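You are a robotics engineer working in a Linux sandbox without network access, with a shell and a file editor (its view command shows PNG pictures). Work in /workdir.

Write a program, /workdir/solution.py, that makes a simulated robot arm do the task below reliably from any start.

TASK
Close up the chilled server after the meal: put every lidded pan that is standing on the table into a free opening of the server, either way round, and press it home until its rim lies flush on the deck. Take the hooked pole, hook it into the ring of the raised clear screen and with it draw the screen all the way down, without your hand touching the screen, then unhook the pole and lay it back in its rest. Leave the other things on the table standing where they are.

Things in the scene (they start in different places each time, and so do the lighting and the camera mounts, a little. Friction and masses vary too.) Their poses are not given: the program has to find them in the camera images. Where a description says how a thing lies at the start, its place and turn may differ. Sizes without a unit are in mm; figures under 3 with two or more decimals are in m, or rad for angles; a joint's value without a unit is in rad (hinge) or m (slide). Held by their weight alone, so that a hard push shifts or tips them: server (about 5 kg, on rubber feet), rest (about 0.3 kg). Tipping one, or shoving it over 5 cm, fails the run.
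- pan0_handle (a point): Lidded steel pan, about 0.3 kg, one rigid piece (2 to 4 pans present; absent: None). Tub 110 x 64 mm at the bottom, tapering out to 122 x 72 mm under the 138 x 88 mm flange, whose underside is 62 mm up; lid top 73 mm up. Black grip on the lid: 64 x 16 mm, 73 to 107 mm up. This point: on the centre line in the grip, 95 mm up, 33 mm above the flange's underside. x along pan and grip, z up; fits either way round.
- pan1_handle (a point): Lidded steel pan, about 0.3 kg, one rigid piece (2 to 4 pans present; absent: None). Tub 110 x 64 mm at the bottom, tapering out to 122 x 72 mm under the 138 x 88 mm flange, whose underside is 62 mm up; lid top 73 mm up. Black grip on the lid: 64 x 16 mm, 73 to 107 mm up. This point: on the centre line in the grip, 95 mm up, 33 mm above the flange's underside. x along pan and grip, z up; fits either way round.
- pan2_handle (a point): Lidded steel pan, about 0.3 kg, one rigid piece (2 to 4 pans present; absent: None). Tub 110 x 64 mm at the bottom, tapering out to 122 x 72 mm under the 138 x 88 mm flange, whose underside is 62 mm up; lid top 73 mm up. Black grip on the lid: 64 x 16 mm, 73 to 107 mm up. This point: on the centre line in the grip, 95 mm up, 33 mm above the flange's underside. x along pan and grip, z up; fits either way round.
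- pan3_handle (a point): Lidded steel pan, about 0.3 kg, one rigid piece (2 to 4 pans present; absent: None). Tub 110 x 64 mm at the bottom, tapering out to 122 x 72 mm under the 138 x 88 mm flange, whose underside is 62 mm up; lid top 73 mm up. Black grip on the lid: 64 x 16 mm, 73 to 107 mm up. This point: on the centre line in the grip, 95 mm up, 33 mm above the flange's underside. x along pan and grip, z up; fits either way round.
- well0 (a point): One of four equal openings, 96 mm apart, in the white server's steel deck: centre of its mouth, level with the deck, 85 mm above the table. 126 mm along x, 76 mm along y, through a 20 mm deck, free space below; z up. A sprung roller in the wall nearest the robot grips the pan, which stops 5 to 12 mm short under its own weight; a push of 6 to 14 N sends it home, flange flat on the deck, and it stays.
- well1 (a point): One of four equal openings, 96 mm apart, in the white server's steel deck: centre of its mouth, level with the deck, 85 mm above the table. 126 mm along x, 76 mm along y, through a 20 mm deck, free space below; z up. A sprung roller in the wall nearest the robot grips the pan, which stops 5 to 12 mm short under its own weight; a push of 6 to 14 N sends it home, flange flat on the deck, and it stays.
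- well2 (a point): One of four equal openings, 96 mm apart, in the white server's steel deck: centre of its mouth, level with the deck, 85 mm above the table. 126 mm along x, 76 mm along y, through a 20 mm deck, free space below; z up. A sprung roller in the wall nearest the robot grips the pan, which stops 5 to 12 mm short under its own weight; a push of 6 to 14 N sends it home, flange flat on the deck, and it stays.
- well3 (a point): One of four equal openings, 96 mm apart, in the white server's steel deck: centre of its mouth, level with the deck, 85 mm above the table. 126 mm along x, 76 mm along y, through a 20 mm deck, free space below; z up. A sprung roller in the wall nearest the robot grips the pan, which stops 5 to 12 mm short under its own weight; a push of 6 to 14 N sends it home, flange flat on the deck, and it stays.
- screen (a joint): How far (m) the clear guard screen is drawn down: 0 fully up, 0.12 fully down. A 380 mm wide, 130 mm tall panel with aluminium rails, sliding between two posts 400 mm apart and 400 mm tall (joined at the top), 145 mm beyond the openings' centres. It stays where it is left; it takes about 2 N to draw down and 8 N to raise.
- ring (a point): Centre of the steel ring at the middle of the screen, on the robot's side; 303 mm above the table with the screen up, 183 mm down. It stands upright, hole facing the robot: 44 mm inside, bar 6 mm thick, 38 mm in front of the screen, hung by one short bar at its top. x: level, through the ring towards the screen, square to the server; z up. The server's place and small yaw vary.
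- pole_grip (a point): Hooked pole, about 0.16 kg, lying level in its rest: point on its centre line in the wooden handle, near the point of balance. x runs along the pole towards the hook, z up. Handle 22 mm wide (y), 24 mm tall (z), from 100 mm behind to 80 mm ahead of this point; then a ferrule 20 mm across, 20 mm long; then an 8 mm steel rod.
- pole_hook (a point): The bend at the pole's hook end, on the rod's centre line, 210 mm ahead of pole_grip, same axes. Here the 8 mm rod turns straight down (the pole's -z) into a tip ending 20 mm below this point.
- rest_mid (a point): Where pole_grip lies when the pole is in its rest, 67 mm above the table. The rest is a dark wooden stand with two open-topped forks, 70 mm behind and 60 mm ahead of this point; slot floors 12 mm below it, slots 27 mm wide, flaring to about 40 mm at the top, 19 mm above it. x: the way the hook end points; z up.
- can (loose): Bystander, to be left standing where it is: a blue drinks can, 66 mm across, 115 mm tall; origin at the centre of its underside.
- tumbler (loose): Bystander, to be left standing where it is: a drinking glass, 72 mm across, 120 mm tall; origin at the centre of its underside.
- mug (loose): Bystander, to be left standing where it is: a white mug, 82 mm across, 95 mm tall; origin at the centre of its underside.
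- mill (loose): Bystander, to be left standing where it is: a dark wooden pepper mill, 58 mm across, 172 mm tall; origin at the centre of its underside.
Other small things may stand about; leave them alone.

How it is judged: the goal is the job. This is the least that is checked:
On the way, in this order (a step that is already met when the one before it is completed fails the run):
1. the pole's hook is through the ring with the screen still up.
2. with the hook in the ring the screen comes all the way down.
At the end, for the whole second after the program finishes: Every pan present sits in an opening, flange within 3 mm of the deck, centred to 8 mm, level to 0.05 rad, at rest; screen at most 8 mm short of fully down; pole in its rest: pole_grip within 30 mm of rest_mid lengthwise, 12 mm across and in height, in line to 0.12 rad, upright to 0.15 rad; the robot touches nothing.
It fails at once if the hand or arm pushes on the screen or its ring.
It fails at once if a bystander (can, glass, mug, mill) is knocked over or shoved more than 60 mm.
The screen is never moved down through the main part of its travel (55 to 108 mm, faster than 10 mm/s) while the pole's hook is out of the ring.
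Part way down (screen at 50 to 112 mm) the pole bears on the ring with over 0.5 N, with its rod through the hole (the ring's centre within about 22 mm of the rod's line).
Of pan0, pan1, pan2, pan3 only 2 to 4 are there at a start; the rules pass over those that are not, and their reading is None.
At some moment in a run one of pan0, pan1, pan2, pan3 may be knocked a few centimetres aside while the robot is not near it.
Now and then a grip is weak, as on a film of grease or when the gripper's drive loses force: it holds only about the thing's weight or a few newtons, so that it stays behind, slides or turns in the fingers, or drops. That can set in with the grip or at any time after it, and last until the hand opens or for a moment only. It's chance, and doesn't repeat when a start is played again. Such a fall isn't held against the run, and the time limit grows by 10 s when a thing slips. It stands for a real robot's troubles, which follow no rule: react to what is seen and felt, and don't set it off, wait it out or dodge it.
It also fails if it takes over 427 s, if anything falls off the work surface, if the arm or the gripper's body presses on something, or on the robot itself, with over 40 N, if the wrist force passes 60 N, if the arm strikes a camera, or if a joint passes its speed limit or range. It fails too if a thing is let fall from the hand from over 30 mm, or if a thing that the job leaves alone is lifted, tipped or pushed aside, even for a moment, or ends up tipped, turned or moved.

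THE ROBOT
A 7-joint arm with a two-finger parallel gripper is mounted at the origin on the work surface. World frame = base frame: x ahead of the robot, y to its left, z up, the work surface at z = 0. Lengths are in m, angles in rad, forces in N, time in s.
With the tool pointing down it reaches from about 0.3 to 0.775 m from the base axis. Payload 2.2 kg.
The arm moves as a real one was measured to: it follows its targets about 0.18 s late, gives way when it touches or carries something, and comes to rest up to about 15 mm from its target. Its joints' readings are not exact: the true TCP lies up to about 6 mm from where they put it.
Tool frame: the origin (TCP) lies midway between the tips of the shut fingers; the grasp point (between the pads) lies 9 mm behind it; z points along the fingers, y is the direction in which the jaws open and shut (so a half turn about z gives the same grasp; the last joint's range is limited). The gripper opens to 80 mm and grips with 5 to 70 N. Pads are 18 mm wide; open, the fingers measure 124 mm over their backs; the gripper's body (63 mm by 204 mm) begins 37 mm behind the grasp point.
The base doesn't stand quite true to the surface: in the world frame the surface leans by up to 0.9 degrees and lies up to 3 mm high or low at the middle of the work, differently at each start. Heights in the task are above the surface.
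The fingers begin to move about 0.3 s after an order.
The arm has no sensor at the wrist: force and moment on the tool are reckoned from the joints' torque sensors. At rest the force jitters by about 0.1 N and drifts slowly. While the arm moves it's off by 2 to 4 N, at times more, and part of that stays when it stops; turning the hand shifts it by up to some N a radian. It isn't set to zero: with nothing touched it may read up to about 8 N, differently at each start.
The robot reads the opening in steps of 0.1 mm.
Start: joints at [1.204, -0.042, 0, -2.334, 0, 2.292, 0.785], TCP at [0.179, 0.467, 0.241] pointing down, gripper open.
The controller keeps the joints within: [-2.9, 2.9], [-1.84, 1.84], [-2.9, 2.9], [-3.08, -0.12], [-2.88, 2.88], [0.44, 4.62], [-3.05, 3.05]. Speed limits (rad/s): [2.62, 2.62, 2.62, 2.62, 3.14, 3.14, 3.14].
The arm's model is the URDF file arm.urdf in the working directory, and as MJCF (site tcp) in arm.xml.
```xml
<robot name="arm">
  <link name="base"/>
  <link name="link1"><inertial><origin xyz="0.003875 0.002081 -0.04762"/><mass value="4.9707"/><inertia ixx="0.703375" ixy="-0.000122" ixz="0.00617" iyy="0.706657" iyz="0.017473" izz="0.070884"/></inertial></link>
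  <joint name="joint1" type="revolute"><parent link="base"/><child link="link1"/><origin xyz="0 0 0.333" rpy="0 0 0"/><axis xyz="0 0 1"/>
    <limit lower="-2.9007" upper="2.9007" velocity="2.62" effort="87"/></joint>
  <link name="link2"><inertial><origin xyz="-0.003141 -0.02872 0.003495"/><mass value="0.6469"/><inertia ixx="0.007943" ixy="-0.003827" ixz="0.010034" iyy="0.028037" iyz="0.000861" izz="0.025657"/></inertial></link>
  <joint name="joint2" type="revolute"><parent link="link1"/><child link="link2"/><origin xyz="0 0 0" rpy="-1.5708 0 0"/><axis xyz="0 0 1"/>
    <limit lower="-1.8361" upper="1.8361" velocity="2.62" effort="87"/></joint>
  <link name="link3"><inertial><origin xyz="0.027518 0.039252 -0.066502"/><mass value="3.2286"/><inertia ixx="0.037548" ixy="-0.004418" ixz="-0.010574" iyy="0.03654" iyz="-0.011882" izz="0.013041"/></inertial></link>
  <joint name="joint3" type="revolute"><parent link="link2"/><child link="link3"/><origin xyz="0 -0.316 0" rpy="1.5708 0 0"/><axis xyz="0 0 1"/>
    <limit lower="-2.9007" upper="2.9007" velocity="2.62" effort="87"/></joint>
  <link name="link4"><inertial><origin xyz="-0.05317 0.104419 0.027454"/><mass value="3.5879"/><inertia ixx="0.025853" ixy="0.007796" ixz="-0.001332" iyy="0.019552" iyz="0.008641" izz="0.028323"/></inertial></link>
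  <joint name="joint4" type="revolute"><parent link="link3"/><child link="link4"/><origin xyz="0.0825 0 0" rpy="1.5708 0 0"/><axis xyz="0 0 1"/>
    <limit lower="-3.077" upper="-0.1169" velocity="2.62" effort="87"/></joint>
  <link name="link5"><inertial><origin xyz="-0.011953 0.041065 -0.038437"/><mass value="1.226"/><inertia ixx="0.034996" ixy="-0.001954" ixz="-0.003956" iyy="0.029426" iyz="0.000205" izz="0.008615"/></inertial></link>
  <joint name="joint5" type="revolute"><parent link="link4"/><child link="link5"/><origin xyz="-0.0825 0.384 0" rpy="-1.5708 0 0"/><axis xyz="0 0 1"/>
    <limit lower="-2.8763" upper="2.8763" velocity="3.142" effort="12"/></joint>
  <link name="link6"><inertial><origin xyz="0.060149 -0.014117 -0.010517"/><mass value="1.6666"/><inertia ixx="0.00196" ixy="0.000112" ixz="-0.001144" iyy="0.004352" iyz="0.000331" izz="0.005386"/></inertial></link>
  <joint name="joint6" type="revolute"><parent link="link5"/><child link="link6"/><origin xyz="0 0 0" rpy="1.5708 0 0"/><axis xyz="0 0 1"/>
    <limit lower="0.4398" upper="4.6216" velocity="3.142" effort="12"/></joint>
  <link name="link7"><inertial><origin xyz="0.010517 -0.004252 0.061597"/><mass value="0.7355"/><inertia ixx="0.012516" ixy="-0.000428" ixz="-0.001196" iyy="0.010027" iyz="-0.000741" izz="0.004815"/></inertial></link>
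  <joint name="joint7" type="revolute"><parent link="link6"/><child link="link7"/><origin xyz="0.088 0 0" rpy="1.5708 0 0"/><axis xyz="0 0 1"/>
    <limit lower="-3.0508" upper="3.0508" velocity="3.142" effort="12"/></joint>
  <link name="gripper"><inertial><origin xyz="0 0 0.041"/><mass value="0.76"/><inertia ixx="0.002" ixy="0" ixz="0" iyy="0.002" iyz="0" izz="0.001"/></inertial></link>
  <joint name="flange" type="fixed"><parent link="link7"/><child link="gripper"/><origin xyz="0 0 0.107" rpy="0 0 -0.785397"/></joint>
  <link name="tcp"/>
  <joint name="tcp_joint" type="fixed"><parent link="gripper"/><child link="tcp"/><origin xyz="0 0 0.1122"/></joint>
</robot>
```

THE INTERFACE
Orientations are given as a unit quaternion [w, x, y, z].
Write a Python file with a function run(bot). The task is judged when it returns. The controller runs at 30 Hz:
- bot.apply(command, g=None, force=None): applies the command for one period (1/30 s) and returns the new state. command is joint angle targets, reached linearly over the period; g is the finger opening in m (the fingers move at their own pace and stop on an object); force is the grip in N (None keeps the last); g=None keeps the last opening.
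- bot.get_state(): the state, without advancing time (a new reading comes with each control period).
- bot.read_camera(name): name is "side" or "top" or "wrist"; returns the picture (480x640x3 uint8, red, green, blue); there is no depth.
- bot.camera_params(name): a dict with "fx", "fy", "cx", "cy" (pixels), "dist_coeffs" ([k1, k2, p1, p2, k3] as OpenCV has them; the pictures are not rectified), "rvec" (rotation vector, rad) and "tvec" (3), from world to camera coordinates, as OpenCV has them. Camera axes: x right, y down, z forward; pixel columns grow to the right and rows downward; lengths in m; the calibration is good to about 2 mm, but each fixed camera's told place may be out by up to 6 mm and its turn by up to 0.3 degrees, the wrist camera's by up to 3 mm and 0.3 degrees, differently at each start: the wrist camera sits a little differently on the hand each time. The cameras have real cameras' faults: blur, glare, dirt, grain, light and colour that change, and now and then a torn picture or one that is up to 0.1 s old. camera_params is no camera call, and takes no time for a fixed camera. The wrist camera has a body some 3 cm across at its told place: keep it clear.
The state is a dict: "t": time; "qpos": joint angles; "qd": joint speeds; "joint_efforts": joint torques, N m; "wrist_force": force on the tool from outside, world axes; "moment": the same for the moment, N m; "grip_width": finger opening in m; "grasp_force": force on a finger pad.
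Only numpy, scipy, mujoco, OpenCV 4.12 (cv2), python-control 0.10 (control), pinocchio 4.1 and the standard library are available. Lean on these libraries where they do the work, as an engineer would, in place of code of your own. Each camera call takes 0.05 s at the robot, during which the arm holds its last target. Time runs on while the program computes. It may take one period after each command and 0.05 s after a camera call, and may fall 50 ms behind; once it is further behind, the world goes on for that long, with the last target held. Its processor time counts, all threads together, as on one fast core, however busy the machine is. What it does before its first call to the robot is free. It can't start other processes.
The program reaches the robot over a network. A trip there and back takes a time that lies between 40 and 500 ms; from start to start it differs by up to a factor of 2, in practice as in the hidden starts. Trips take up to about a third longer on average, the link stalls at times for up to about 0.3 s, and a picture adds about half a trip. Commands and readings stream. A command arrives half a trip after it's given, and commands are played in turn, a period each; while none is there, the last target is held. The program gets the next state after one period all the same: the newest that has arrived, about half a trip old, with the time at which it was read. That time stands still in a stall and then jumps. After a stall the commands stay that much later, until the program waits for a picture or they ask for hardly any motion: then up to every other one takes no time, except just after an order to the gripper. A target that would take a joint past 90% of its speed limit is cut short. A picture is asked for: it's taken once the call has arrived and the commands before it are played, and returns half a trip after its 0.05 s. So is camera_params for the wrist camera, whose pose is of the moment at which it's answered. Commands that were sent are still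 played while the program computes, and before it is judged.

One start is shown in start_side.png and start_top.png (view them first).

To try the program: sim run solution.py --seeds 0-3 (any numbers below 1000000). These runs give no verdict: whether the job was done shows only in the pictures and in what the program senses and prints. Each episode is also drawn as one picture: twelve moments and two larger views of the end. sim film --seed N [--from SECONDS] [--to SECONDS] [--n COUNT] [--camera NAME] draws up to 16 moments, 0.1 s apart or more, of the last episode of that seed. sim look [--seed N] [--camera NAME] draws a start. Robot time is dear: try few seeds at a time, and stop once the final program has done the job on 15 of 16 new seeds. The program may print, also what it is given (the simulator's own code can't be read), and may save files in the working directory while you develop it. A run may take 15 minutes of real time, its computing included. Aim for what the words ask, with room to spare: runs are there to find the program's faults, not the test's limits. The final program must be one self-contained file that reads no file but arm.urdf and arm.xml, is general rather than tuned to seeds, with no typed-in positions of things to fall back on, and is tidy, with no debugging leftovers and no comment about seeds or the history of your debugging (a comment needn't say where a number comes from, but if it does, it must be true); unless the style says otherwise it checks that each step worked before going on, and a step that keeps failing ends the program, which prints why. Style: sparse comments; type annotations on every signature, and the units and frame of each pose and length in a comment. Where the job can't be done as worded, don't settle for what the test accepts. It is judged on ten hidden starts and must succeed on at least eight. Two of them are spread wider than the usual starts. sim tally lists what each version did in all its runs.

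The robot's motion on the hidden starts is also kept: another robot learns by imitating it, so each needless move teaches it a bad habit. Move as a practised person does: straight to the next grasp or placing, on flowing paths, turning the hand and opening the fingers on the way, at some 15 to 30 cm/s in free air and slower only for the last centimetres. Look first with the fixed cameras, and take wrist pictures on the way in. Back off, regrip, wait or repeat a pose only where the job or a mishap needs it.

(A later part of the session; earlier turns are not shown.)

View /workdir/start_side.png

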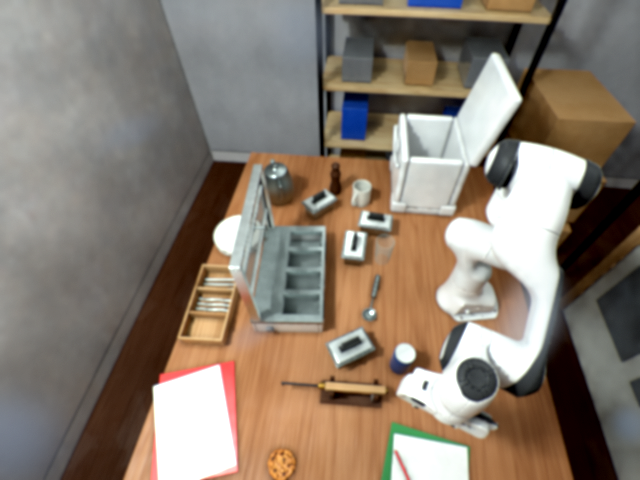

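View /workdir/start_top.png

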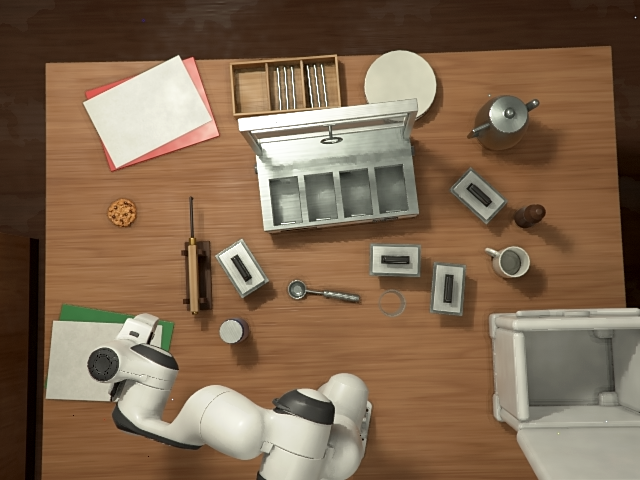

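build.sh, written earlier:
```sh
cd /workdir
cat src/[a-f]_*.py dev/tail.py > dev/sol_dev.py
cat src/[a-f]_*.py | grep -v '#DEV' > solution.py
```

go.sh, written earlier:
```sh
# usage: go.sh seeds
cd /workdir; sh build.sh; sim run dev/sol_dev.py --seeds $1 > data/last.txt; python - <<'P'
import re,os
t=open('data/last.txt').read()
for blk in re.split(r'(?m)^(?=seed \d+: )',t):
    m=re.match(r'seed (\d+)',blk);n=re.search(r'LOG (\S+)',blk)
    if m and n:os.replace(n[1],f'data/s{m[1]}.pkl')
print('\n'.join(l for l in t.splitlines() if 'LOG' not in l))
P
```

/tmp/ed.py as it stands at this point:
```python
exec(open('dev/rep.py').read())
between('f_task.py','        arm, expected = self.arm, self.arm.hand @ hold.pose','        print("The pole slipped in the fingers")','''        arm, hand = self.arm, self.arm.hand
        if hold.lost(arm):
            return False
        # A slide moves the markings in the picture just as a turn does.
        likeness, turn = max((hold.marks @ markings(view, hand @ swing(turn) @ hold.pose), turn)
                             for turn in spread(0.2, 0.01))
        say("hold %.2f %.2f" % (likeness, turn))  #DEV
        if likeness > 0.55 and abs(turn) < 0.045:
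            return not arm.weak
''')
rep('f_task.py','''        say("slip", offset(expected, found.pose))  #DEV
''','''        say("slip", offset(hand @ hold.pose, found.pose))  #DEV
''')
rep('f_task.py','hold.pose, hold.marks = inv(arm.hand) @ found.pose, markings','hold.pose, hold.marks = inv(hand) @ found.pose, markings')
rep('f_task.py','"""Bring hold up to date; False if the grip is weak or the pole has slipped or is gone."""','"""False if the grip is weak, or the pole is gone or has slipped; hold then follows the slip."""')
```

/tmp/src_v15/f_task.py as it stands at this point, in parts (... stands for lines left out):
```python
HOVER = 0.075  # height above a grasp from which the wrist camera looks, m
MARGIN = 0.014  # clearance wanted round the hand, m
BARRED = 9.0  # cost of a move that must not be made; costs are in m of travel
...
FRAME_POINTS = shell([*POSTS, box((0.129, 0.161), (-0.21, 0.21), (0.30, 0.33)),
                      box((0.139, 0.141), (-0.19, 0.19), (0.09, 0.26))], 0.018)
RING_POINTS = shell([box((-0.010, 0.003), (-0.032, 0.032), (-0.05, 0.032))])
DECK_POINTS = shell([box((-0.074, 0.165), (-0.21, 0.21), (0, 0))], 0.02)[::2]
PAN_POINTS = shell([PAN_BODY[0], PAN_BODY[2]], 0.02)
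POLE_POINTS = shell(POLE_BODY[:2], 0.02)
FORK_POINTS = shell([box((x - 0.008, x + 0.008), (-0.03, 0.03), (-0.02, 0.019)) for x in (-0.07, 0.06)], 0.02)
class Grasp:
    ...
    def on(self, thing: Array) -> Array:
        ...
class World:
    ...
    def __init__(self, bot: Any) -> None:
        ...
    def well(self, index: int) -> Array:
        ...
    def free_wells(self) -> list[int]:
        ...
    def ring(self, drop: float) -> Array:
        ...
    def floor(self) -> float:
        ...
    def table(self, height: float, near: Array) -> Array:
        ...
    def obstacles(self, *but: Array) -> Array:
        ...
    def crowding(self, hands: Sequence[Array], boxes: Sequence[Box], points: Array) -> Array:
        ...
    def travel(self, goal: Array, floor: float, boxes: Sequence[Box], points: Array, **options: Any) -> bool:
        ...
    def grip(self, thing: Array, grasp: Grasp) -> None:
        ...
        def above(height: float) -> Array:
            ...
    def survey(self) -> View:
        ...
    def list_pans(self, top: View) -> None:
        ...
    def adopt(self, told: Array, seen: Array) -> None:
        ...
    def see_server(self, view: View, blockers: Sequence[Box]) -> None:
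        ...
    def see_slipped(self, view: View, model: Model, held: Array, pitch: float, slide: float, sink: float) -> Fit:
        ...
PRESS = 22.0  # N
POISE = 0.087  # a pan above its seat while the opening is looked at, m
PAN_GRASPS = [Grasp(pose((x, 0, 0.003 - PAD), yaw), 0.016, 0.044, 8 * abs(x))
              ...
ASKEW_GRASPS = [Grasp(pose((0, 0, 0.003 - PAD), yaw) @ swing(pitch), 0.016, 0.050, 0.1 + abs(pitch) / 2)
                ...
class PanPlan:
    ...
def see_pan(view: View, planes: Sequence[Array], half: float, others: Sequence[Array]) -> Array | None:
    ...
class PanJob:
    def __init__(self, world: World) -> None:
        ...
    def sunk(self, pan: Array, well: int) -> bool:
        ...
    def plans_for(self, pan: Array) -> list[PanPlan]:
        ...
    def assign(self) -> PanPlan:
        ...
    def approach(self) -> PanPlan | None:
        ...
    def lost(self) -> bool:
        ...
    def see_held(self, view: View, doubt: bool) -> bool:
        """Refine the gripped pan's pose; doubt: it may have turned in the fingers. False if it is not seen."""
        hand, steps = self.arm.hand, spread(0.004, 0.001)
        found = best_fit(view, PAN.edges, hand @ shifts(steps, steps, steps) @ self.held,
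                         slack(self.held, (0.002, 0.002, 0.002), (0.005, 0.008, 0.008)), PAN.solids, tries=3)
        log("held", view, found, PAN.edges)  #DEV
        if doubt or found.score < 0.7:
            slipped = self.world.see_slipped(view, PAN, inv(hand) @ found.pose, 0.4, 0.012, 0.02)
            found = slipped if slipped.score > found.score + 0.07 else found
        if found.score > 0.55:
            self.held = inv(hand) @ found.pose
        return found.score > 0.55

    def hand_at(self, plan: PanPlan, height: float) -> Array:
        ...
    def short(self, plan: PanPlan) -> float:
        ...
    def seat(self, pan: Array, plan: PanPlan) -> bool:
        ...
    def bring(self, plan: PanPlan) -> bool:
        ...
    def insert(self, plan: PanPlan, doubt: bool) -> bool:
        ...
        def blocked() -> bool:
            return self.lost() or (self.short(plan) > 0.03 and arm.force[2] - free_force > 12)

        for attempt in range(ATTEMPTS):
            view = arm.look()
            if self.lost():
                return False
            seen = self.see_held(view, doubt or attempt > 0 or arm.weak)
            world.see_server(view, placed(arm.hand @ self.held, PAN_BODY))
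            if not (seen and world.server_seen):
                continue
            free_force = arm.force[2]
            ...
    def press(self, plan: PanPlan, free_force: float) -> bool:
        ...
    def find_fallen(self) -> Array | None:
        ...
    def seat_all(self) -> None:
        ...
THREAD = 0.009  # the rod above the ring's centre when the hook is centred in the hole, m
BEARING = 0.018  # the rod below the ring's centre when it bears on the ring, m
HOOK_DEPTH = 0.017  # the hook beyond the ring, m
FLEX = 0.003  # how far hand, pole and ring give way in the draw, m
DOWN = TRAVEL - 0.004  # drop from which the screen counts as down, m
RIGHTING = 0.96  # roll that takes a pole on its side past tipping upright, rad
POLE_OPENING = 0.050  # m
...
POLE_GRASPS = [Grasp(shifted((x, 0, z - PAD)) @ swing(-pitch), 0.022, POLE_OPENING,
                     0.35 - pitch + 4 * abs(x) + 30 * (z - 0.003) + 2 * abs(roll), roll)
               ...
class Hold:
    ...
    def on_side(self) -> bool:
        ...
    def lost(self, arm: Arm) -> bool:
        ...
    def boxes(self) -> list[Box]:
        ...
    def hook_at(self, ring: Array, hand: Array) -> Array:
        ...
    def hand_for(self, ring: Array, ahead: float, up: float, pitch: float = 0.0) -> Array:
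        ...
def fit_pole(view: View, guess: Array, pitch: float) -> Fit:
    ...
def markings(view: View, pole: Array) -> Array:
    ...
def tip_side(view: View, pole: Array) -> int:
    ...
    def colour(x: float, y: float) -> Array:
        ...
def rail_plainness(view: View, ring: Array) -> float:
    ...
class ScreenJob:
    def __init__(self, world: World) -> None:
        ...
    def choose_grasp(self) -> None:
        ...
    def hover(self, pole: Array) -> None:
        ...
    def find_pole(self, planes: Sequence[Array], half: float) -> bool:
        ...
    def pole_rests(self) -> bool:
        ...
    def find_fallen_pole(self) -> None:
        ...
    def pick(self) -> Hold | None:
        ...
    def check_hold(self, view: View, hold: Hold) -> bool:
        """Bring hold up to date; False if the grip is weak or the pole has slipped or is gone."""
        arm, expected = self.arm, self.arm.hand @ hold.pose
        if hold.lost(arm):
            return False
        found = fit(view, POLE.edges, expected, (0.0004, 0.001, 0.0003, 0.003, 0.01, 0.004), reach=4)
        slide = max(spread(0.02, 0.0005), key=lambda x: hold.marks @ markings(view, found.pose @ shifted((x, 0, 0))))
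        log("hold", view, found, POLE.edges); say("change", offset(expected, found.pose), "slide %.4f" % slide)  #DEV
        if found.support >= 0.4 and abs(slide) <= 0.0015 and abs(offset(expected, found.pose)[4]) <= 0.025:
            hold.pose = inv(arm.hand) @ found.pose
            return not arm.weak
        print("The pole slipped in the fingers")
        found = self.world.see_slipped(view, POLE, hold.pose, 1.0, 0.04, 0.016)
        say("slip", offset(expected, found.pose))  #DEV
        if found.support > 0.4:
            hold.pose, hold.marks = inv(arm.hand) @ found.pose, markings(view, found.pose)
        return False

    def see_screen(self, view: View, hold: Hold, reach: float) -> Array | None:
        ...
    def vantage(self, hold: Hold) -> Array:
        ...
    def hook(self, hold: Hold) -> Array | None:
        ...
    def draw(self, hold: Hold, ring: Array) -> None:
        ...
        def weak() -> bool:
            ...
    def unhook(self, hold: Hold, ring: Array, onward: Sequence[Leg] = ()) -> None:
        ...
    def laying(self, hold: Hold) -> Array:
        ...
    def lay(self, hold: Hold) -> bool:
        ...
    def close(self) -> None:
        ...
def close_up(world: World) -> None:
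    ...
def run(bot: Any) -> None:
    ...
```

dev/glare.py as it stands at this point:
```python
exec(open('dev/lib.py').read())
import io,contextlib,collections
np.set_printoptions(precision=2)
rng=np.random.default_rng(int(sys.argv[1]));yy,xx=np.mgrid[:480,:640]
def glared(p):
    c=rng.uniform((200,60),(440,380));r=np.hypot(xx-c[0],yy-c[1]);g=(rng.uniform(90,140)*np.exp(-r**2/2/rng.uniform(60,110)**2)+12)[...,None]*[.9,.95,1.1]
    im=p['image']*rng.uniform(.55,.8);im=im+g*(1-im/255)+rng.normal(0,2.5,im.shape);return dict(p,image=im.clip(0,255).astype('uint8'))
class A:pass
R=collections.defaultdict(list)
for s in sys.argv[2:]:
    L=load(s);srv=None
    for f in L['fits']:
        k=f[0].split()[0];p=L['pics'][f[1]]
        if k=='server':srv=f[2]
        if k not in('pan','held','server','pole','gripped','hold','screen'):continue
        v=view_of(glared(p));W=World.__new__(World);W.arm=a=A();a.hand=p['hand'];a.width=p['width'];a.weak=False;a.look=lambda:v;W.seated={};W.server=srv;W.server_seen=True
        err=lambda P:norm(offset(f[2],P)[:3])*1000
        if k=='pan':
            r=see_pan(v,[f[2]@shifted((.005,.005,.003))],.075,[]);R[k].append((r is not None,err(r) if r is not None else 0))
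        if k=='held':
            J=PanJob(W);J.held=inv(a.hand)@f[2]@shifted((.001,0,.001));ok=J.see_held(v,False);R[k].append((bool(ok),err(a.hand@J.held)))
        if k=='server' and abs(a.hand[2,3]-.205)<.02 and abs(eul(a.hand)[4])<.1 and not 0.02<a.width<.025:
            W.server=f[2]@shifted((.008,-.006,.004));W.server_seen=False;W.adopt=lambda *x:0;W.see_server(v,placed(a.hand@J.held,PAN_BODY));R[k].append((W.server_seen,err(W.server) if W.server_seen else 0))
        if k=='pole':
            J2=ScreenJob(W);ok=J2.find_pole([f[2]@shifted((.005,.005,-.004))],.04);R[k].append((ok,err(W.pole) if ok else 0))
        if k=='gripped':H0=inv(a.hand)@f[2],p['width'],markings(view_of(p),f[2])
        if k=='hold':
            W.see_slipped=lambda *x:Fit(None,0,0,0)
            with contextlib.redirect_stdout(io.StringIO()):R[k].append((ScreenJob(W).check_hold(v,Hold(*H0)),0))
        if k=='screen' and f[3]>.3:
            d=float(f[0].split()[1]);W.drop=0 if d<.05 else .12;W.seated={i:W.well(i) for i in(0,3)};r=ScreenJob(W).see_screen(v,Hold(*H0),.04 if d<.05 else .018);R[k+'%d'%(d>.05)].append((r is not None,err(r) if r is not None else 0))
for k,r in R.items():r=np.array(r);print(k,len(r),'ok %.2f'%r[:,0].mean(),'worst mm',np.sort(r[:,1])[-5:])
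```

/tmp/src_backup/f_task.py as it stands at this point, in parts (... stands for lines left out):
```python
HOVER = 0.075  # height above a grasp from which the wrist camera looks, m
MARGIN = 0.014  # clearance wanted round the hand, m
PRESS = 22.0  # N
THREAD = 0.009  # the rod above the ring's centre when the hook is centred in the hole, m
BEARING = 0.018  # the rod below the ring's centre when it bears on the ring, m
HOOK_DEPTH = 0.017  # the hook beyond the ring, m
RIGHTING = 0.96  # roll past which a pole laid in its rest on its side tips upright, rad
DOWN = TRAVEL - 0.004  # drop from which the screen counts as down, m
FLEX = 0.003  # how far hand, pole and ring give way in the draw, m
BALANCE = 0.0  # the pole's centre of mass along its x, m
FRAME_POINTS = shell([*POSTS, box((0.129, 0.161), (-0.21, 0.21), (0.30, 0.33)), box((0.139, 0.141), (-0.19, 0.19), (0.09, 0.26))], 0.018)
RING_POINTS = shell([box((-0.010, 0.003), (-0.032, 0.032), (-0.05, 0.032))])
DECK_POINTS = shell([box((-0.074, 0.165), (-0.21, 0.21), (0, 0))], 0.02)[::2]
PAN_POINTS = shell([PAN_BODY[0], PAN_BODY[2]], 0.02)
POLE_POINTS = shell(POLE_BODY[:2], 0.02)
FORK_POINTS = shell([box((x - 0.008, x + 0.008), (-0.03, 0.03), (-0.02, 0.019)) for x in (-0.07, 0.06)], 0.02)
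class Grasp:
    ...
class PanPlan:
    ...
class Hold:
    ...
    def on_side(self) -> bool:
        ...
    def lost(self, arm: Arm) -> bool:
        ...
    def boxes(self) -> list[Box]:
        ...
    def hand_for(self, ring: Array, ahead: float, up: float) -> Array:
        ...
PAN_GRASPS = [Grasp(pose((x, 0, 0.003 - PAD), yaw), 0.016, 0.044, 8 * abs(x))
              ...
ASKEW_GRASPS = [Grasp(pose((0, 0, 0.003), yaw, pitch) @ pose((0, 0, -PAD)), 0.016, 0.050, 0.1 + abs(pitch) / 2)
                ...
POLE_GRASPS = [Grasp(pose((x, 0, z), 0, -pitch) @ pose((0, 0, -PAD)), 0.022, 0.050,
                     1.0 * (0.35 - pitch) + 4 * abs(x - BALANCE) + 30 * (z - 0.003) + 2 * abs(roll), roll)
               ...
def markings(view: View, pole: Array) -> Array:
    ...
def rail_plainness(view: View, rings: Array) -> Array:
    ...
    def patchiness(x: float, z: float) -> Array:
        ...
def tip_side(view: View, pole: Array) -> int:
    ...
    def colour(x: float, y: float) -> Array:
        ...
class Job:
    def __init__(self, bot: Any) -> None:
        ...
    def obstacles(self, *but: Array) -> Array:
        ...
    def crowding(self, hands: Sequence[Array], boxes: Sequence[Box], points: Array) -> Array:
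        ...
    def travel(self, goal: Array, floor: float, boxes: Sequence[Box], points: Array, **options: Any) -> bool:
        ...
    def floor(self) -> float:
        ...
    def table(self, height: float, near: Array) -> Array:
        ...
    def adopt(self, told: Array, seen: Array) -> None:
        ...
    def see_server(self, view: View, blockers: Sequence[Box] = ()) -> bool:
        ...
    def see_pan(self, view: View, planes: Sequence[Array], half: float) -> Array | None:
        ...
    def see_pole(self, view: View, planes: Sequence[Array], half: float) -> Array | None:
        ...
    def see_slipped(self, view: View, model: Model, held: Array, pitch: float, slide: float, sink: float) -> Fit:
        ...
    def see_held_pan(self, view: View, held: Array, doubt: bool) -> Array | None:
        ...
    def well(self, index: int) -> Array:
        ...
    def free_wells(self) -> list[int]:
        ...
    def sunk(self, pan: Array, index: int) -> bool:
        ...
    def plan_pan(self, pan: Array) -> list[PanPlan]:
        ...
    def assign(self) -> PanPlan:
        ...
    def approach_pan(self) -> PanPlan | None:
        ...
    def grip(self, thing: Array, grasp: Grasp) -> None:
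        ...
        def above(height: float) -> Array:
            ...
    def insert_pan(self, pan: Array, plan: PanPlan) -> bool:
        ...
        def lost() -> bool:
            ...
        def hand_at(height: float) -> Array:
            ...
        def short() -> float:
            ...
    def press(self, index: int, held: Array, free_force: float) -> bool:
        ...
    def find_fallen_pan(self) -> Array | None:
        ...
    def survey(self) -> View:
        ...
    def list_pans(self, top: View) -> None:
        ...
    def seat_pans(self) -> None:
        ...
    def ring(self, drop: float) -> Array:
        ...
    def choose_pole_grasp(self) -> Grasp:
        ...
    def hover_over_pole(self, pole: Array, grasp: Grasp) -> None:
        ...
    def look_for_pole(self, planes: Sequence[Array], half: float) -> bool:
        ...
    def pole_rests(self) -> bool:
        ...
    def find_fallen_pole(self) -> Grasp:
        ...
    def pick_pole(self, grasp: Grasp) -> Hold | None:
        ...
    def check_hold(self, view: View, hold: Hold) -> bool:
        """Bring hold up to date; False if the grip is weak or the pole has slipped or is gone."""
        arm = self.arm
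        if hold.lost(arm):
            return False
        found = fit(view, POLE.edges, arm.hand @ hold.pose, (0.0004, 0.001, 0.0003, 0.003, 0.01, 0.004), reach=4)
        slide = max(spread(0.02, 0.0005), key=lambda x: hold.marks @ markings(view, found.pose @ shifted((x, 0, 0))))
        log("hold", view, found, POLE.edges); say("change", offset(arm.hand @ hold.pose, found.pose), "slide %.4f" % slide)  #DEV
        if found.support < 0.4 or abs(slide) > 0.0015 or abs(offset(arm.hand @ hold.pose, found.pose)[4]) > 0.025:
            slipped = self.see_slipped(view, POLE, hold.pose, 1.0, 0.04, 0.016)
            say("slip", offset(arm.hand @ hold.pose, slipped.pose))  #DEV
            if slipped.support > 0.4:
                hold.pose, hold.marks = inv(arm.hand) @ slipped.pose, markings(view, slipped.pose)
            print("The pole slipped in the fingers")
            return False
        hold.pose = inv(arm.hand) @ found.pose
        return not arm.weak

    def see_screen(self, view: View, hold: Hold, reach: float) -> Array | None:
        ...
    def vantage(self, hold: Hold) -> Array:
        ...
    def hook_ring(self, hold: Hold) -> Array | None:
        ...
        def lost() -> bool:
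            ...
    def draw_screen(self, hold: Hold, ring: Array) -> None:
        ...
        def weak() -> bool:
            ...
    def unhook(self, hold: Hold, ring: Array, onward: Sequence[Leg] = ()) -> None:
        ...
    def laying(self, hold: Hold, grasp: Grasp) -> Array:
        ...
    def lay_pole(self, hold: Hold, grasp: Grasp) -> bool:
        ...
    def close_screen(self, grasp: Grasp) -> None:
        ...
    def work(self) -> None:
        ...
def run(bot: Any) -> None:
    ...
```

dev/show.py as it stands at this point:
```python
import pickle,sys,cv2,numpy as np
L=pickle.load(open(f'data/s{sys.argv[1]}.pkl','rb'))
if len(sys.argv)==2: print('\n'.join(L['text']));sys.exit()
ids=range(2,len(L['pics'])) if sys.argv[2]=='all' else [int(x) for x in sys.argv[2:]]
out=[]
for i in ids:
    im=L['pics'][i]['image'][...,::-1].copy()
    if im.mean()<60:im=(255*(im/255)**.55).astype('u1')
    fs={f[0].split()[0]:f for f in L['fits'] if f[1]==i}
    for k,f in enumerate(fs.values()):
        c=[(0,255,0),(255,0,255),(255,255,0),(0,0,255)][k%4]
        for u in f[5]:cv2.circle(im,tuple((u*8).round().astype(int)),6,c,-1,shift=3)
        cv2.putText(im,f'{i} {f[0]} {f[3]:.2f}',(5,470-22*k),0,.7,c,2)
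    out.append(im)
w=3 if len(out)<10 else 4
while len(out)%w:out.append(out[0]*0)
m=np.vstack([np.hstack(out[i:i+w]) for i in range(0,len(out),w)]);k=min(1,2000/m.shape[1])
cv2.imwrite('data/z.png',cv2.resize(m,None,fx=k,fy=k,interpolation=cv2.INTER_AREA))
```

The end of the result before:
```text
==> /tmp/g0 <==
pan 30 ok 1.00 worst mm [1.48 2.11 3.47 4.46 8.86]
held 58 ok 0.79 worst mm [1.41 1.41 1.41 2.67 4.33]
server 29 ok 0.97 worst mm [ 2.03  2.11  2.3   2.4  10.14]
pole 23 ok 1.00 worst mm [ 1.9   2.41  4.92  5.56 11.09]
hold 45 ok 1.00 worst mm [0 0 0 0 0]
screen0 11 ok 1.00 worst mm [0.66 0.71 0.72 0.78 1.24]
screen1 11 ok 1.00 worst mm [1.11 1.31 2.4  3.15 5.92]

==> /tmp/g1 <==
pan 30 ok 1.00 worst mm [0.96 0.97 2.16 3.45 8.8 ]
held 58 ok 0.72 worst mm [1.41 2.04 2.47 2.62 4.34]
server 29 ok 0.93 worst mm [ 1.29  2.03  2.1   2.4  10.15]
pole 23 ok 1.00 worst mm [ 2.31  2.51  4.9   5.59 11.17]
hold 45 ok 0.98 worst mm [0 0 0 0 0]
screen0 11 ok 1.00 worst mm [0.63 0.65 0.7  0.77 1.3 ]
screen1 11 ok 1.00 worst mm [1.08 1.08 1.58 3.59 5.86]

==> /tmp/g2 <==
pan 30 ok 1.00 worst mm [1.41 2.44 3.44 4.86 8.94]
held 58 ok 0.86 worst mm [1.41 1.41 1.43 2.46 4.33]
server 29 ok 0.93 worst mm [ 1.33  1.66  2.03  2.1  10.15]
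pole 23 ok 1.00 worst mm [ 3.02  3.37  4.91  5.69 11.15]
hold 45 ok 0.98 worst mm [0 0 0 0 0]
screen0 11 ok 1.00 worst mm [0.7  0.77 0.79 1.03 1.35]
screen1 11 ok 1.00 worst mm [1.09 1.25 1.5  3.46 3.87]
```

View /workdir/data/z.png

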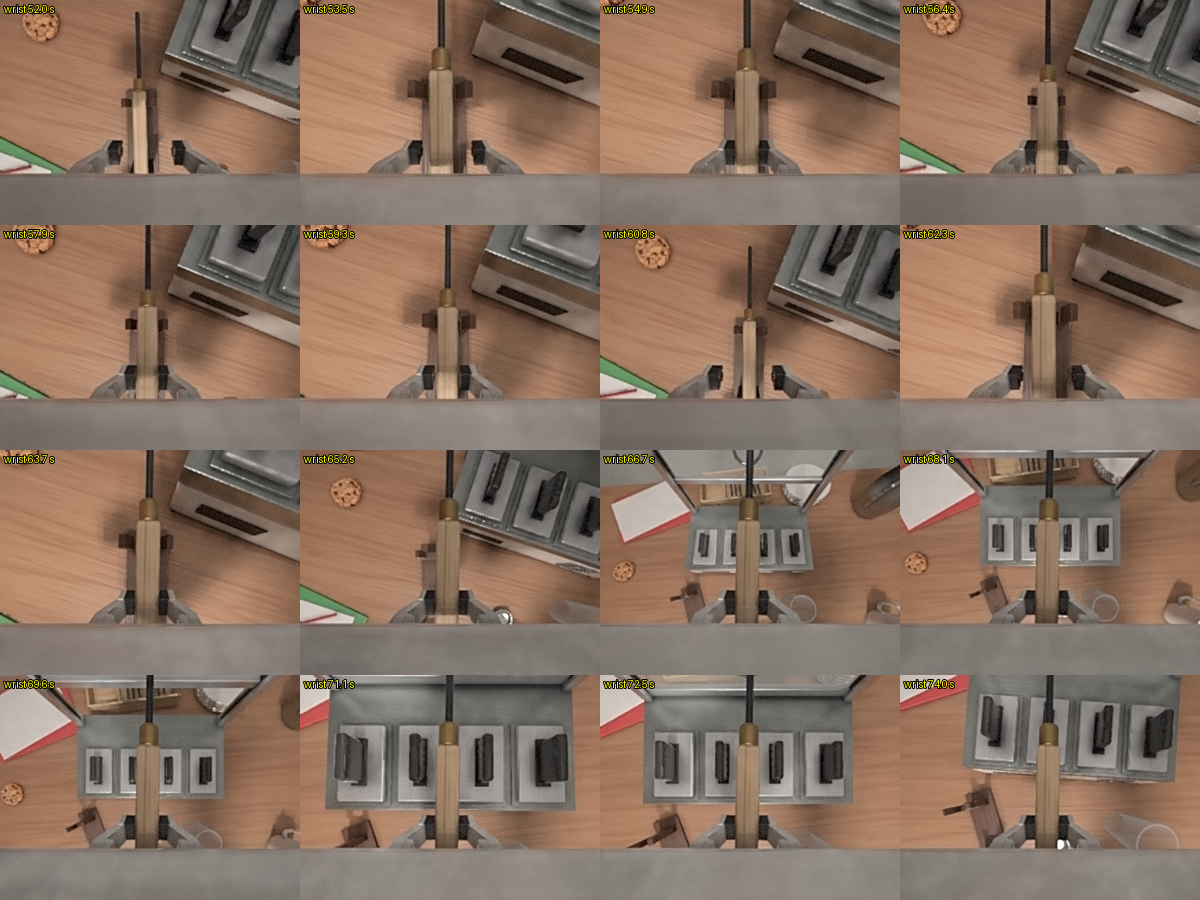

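```bash
cd /workdir && cat > /tmp/ed.py <<'E'
exec(open('dev/rep.py').read())
rep('f_task.py','''        if found.score > 0.55:
            self.held = inv(hand) @ found.pose
        return found.score > 0.55
''','''        if found.score > 0.38:
            self.held = inv(hand) @ found.pose
        return found.score > 0.38
''')
rep('f_task.py','''            if not (seen and world.server_seen):
                continue
''','''            if attempt == 0 and not (seen and world.server_seen):
                continue  # look once more, then go by the best estimate and by touch
''')
E
python /tmp/ed.py; sh build.sh; export OMP_NUM_THREADS=1 OPENBLAS_NUM_THREADS=1; S="510 409 54 71 109 20 21 22 24 25 27"; for i in 0 1; do python dev/glare.py $i $S > /tmp/g$i 2>&1 & done
cat > dev/hold5.py <<'E'
exec(open('dev/lib.py').read())
np.set_printoptions(precision=3)
class A:pass
rng=np.random.default_rng(0);R={k:[] for k in(.016,.008,.004,0)}
for s in sys.argv[1:]:
    L=load(s)
    for f in L['fits']:
        k=f[0].split()[0]
        if k not in('gripped','hold'):continue
        p=L['pics'][f[1]];v=view_of(p)
        if k=='gripped':ref=inv(p['hand'])@f[2];continue
        W=A();W.arm=A();W.arm.hand=p['hand'];a=rng.uniform(-.3,.3);real=(s,f[1]) in(('52',18),('37',7),('37',8));o=[]
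        for sink in R:
            r=World.see_slipped(W,v,POLE,ref if real else swing(a)@ref,1.,.04,sink);e=offset(p['hand']@ref,r.pose)
            if real:o.append((e[[0,2,4]],round(r.support,2),round(r.score,2)))
            else:R[sink].append([*e[[0,2,4]],r.support])
        if real:print(s,f[1],*o)
for k,r in R.items():r=np.array(r);print(k,'x',np.percentile(r[:,0],(0,50,100)),'z',np.percentile(r[:,1],(0,10,50,100)),'pitch',np.percentile(r[:,2],(0,10,50,90,100)),'sup min %.2f'%r[:,3].min())
E
python dev/hold5.py 510 215 409 52 54 71 109 20 22 25 27 37; wait; grep held /tmp/g[01]
```

```text
52 18 (array([ 0.001, -0.015,  0.003]), 0.76, 0.79) (array([-0.001, -0.009, -0.002]), 0.76, 0.77) (array([-0.001, -0.005,  0.063]), 0.77, 0.77) (array([-0.002, -0.003,  0.074]), 0.76, 0.75)
37 7 (array([ 0.003, -0.004, -0.431]), 0.64, 0.68) (array([ 0.004, -0.006, -0.455]), 0.63, 0.69) (array([ 0.003, -0.004, -0.431]), 0.64, 0.68) (array([ 0.002, -0.001, -0.363]), 0.54, 0.67)
37 8 (array([ 0.004, -0.005, -0.419]), 0.56, 0.73) (array([ 0.004, -0.005, -0.419]), 0.56, 0.73) (array([ 0.003, -0.005, -0.417]), 0.57, 0.72) (array([ 0.002, -0.001, -0.372]), 0.49, 0.71)
0.016 x [-0.001  0.002  0.036] z [-0.018 -0.015 -0.007  0.003] pitch [-0.142 -0.096 -0.013  0.047  0.791] sup min 0.36
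0.008 x [-0.001  0.001  0.032] z [-0.009 -0.007 -0.004  0.002] pitch [-0.064 -0.034  0.014  0.071  0.754] sup min 0.43
0.004 x [-0.001  0.001  0.032] z [-0.005 -0.003 -0.002  0.002] pitch [-0.055 -0.008  0.034  0.072  0.752] sup min 0.44
0 x [-0.001  0.     0.032] z [-0.005 -0.002 -0.001  0.002] pitch [-0.045 -0.015  0.04   0.076  0.755] sup min 0.48
/tmp/g0:held 58 ok 1.00 worst mm [1.09 1.11 1.36 2.67 4.33]
/tmp/g1:held 58 ok 1.00 worst mm [2.04 2.47 2.62 2.93 4.34]
```

```bash
cd /workdir && sed -i 's/hold.pose, 1.0, 0.04, 0.016)/hold.pose, 1.0, 0.04, 0.004)/' src/f_task.py; sh build.sh; sed -i 's/for k in(.016,.008,.004,0)/for k in(.004,)/; s/            else:R\[sink\]/            elif abs(e[4])>.12:print("out",s,f[1],e,r.support,r.score,a)\n            else:R[sink]/' dev/hold5.py; python dev/hold5.py 510 215 409 52 54 71 109 20 22 25 27 37 & sh go.sh 524 | tail -7; wait; python dev/show.py 524 | cut -c1-150
```

```text
  peaks (forces smoothed over 0.04 s; joint_speed as a share of its limit): {'wrist_N': 23.44, 'joint_speed': 0.54}
  printed:
    A pan was not held firmly
    The pole slipped in the fingers
    Done: pans seated, screen down, pole in its rest
seed 524 drawn, picture: /workdir/pics/film_122_524.png
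1 run
  1.33 plan 0.236 [ 0.     0.    -0.006  0.     0.     0.   ] 3 0
  4.84 pan 1.04 pic 2 sup 0.83 n 221 sc 1.28 [ 0.4292 -0.1084  0.0978] [ 1.5005 -0.0025 -0.0018]
  4.84 moved [-0.0087  0.0025  0.0028 -0.0017 -0.0025  0.0344] False
  9.76 held pic 3 sup 0.45 n 82 sc 0.44 [0.5935 0.1451 0.2092] [-0.0549  0.0027  0.0042]
  9.93 slipped pic 3 sup 0.43 n 91 sc 0.46 [0.5946 0.1451 0.2083] [-0.0553 -0.0013  0.0041]
 10.01 server pic 3 sup 0.68 n 161 sc 0.67 [0.5901 0.0031 0.0909] [-0.0395 -0.0048  0.0072]
 12.17 held pic 4 sup 0.54 n 100 sc 0.47 [0.5937 0.1469 0.1272] [-0.0407 -0.0046  0.0062]
 12.30 slipped pic 4 sup 0.54 n 100 sc 0.46 [0.5936 0.1469 0.1272] [-0.0408 -0.0097  0.0063]
 12.30 short [-0.0019  0.0001  0.0023] 0.0009766342654119052 F 26.6
 12.71 plan 0.187 [ 0.     0.    -0.006  0.     0.     0.   ] 0 0
 15.92 pan 0.84 pic 5 sup 0.76 n 212 sc 0.74 [ 0.388  -0.3522  0.0958] [ 0.6455 -0.0004  0.0007]
 15.92 moved [-0.0069 -0.0015 -0.0051  0.0007 -0.0004  0.0172] False
 19.55 pan lost at [ 0.3893 -0.3512  0.1038] w 0.000476
 20.65 pan 1.05 pic 6 sup 0.80 n 229 sc 1.19 [ 0.3928 -0.3517  0.095 ] [ 0.6612 -0.0072  0.0032]
 20.76 plan 0.140 [ 0.     0.    -0.006  0.     0.     0.   ] 0 0
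 25.57 held pic 7 sup 0.70 n 133 sc 0.67 [ 0.584  -0.1431  0.2122] [-0.04   -0.0051  0.0105]
 25.73 slipped pic 7 sup 0.67 n 118 sc 0.68 [ 0.5842 -0.1431  0.2128] [-0.0394 -0.0009  0.0104]
 25.73 server pic 7 sup 0.89 n 154 sc 0.90 [0.585  0.0008 0.0898] [-0.038  -0.0057  0.0045]
 27.91 held pic 8 sup 0.65 n 121 sc 0.69 [ 0.5791 -0.143   0.1231] [-0.0357 -0.0075  0.006 ]
 28.10 slipped pic 8 sup 0.64 n 126 sc 0.70 [ 0.579  -0.143   0.1229] [-0.0351 -0.0109  0.0059]
 28.10 short [-0.0002  0.0002  0.0009] 0.0023695597771767915 F 27.4
 28.48 pole grasp [ 0.0031  0.     -0.0055  0.     -0.35    0.    ] 0 0.0
 32.59 pole 1.06 pic 10 sup 0.78 n 201 sc 0.79 [0.3937 0.3973 0.0798] [ 0.0581 -0.0076  0.004 ]
 32.59 pole vs rest [-0.0016  0.007   0.012   0.0041 -0.0076  0.0282]
 34.49 grasp err [ 0.0016 -0.0018  0.0008 -0.0017  0.0005 -0.0016] w 0.021539000000000003
 34.49 gripped pic 11 sup 0.58 n 90 sc 0.64 [0.3927 0.3945 0.0798] [ 0.056  -0.0076  0.0029]
 37.16 hold 0.87 0.08
 37.32 slipped pic 12 sup 0.76 n 130 sc 0.73 [0.3954 0.3951 0.127 ] [0.0585 0.0738 0.0009]
 37.32 slip [ 0.0008 -0.0002 -0.0036  0.0001  0.0812  0.0002]
 40.42 pole 1.07 pic 13 sup 0.82 n 212 sc 0.79 [0.3936 0.3942 0.0792] [ 0.0551 -0.0091  0.0041]
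 40.42 pole vs rest [-0.0003 -0.0031 -0.0006  0.0001 -0.0015 -0.003 ]
 42.41 grasp err [ 0.001   0.      0.0019  0.0008 -0.001  -0.0011] w 0.021539000000000003
 42.41 gripped pic 14 sup 0.61 n 95 sc 0.65 [0.3906 0.3928 0.0791] [ 0.0554 -0.0091  0.0052]
 45.62 hold 0.86 -0.01
 45.62 server pic 15 sup 0.80 n 181 sc 0.78 [0.5871 0.0044 0.0938] [-0.0342 -0.0077  0.0036]
 45.66 screen 0.0170 pic 15 sup 0.53 n 97 sc 0.49 [ 0.6925 -0.0004  0.2956] [-0.0345 -0.0077  0.0044]
 47.60 hold 0.88 0.00
 47.60 hook vs ring [ 0.0169  0.0013  0.0094 -0.0007  0.0003  0.0012]
 50.72 hold 0.89 0.00
 50.72 drop by touch 0.12157102035056246
 50.72 server pic 17 sup 0.63 n 162 sc 0.72 [0.5866 0.0056 0.0932] [-0.0332 -0.0112  0.0058]
 50.72 screen 0.1195 pic 17 sup 0.68 n 96 sc 0.72 [0.6924 0.0015 0.1929] [-0.0334 -0.0111  0.0063]
 54.68 hold 0.98 0.00
 57.77 pole 1.09 pic 19 sup 0.82 n 216 sc 0.81 [0.3966 0.3957 0.0791] [ 0.0545 -0.0088  0.0041]
 57.77 pole vs rest [ 0.0028 -0.0017 -0.0008  0.0001 -0.0012 -0.0036]
Traceback (most recent call last):
  File "/workdir/dev/hold5.py", line 1, in <module>
    exec(open('dev/lib.py').read())
    ~~~~^^^^^^^^^^^^^^^^^^^^^^^^^^^
  File "<string>", line 3, in <module>
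NameError: name 'np' is not defined
```

```bash
cd /workdir && python dev/hold5.py 510 215 409 52 54 71 109 20 22 25 27 37; for s in 0 8 11 15 19 20 21 22 24 25 27 30 31 34 35 36 37 38 39 52 54 71 109 215 409 510 524; do echo $s $(python dev/show.py $s | grep -E ' screen ' | awk '{print $3"("$7","$11")"}'); done; python - <<'E'
exec(open('dev/lib.py').read())
L=load(524);print(L.keys())
E
python dev/show.py 524 15 16 17 >/dev/null; python - <<'E'
import cv2,pickle,numpy as np
L=pickle.load(open('data/s524.pkl','rb'));z=cv2.imread('data/z.png')[:480,:640]
r=L['pics'][15]['image'][...,::-1]
cv2.imwrite('data/z.png',cv2.resize(np.vstack([z[:180],r[:180],L['pics'][16]['image'][:120,:,::-1]]),None,fx=2.5,fy=2.5,interpolation=cv2.INTER_CUBIC))
E
```

View /workdir/data/z.png

```text
52 18 (array([-0.001, -0.005,  0.063]), 0.77, 0.77)
out 25 12 [ 0.032 -0.    -0.005  0.     0.752 -0.002] 0.48411210861279186 0.491652542188559 0.26042610957374984
37 7 (array([ 0.003, -0.004, -0.431]), 0.64, 0.68)
37 8 (array([ 0.003, -0.005, -0.417]), 0.57, 0.72)
0.004 x [-0.001  0.001  0.004] z [-0.005 -0.003 -0.002  0.002] pitch [-0.055 -0.009  0.033  0.065  0.114] sup min 0.44
0 0.0194(0.69,0.035) 0.1191(0.92,0.0355)
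8 0.0209(0.69,0.049) 0.1220(0.00,0.0463)
11 0.0032(0.57,0.6937) 0.1191(0.65,0.6933)
15 0.0132(0.70,0.0535) 0.1220(0.00,0.052)
19 0.0076(0.72,0.1485) 0.1194(0.89,0.1502)
20 0.0088(0.63,0.59) 0.1191(0.72,0.60)
21 0.0141(0.55,0.57) 0.1220(0.00,0.00)
22 0.0099(0.73,0.60) 0.1166(0.83,0.81)
24 0.0109(0.50,0.52) 0.1098(0.60,0.79) 0.1177(0.58,0.73)
25 -0.0012(0.70,0.63) 0.1203(0.70,0.75)
27 0.0217(0.70,0.61) 0.1209(0.82,0.81)
30
31
34
35 0.0004(0.55,0.64) 0.1235(0.40,0.27)
36
37 0.0071(0.63,0.57) 0.0343(0.61,0.64) 0.1208(0.82,0.77)
38
39 0.0135(0.67,0.60)
52 0.0125(0.55,0.62) 0.1203(0.72,0.76)
54 0.0012(0.59,0.59) 0.1192(0.68,0.77)
71 0.0038(0.57,0.60) 0.1176(0.73,0.66)
109 0.0143(0.57,0.54) 0.1199(0.75,0.64)
215 0.0114(0.68,0.62) 0.1205(0.87,0.77)
409 0.0037(0.60,0.54) 0.1189(0.60,0.67)
510 -0.0007(0.57,0.75) 0.1199(0.84,0.72)
524 0.0170(0.53,0.49) 0.1195(0.68,0.72)
dict_keys(['pics', 'fits', 'steps', 'text'])
```

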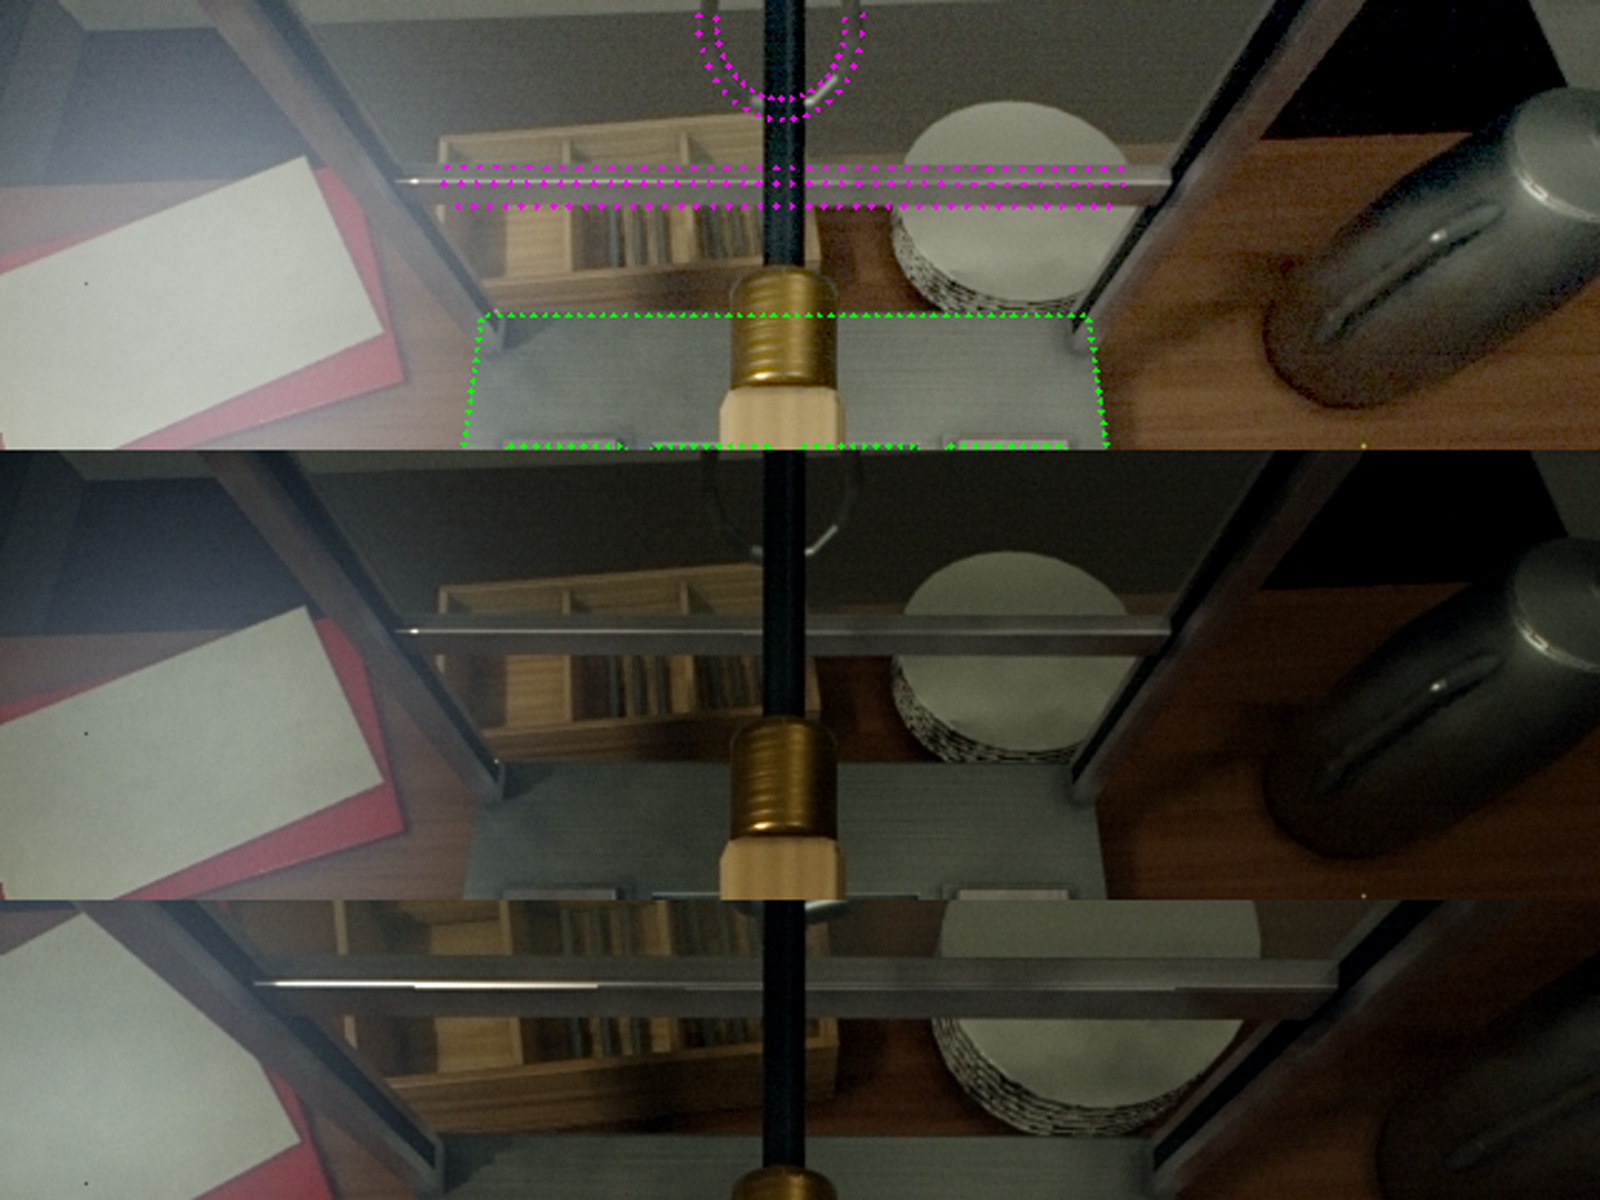

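```bash
cd /workdir && python - <<'E'
exec(open('dev/rep.py').read())
rep('f_task.py','''        if found.support > 0.4:
            hold.pose, hold.marks''','''        if found.score > 0.52:
            hold.pose, hold.marks''')
s=open('dev/glare.py').read()
s=s.replace("def glared(p):\n","""def glared(p):
    m=int(sys.argv[1])
    if m>=10:
        im=p['image'].astype('f4')
        if m==10:im=cv2.GaussianBlur(im,(0,0),1.8)+rng.normal(0,2,im.shape)
        if m==11:im=im*.5+rng.normal(0,5,im.shape)
        if m==12:
            for _ in range(6):
                c=rng.uniform((150,0),(490,400));w=.75*np.exp(-(np.hypot(xx-c[0],yy-c[1])/rng.uniform(15,45))**4)[...,None];im=im*(1-w)+w*rng.uniform(40,130)
        if m==13:im=im*2+rng.normal(0,2,im.shape)
        return dict(p,image=im.clip(0,255).astype('uint8'))
""")
open('dev/glare.py','w').write(s)
E
sh build.sh; export OMP_NUM_THREADS=1 OPENBLAS_NUM_THREADS=1; S="510 409 54 71 109 20 21 22 24 25 27"; for i in 10 11 12 13; do python dev/glare.py $i $S > /tmp/g$i 2>&1 & done; wait; tail -n 20 /tmp/g1[0123]
```

```text
==> /tmp/g10 <==
pan 30 ok 1.00 worst mm [3.29 3.42 3.94 5.65 8.79]
held 58 ok 1.00 worst mm [2.35 2.68 3.03 4.09 4.19]
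server 29 ok 0.90 worst mm [1.17 1.38 1.65 2.11 9.67]
pole 23 ok 1.00 worst mm [ 1.77  1.84  6.25  6.75 12.16]
hold 45 ok 1.00 worst mm [0 0 0 0 0]
screen0 11 ok 1.00 worst mm [0.92 1.04 1.16 1.45 1.96]
screen1 11 ok 1.00 worst mm [1.32 1.45 1.88 3.3  5.62]

==> /tmp/g11 <==
pan 30 ok 1.00 worst mm [2.13 2.71 3.42 4.5  8.8 ]
held 58 ok 1.00 worst mm [1.42 1.56 1.66 2.88 4.32]
server 29 ok 0.90 worst mm [ 1.19  1.27  1.42  2.11 10.15]
pole 23 ok 1.00 worst mm [ 2.04  3.41  4.89  5.43 11.17]
hold 45 ok 1.00 worst mm [0 0 0 0 0]
screen0 11 ok 1.00 worst mm [0.58 0.61 0.82 0.9  1.3 ]
screen1 11 ok 0.91 worst mm [0.76 0.98 1.08 2.84 5.53]

==> /tmp/g12 <==
pan 30 ok 0.97 worst mm [1.   1.11 3.47 3.85 8.96]
held 58 ok 1.00 worst mm [1.66 2.44 3.04 3.08 4.34]
server 29 ok 0.97 worst mm [ 1.29  2.1   2.49  2.62 10.18]
pole 23 ok 1.00 worst mm [ 3.05  3.49  4.8   5.61 11.16]
hold 45 ok 0.96 worst mm [0 0 0 0 0]
screen0 11 ok 1.00 worst mm [0.69 0.7  0.76 0.77 1.34]
screen1 11 ok 1.00 worst mm [1.07 1.24 1.68 3.93 6.06]

==> /tmp/g13 <==
pan 30 ok 0.93 worst mm [1.37 1.45 1.59 2.62 3.64]
held 58 ok 1.00 worst mm [2.05 2.74 3.09 3.49 4.36]
server 29 ok 0.93 worst mm [ 1.2   1.87  1.97  2.5  10.15]
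pole 23 ok 1.00 worst mm [ 1.95  2.76  4.99  5.47 11.08]
hold 45 ok 1.00 worst mm [0 0 0 0 0]
screen0 11 ok 1.00 worst mm [0.74 0.75 0.87 0.98 1.12]
screen1 11 ok 1.00 worst mm [1.17 1.44 2.61 3.78 6.53]
```

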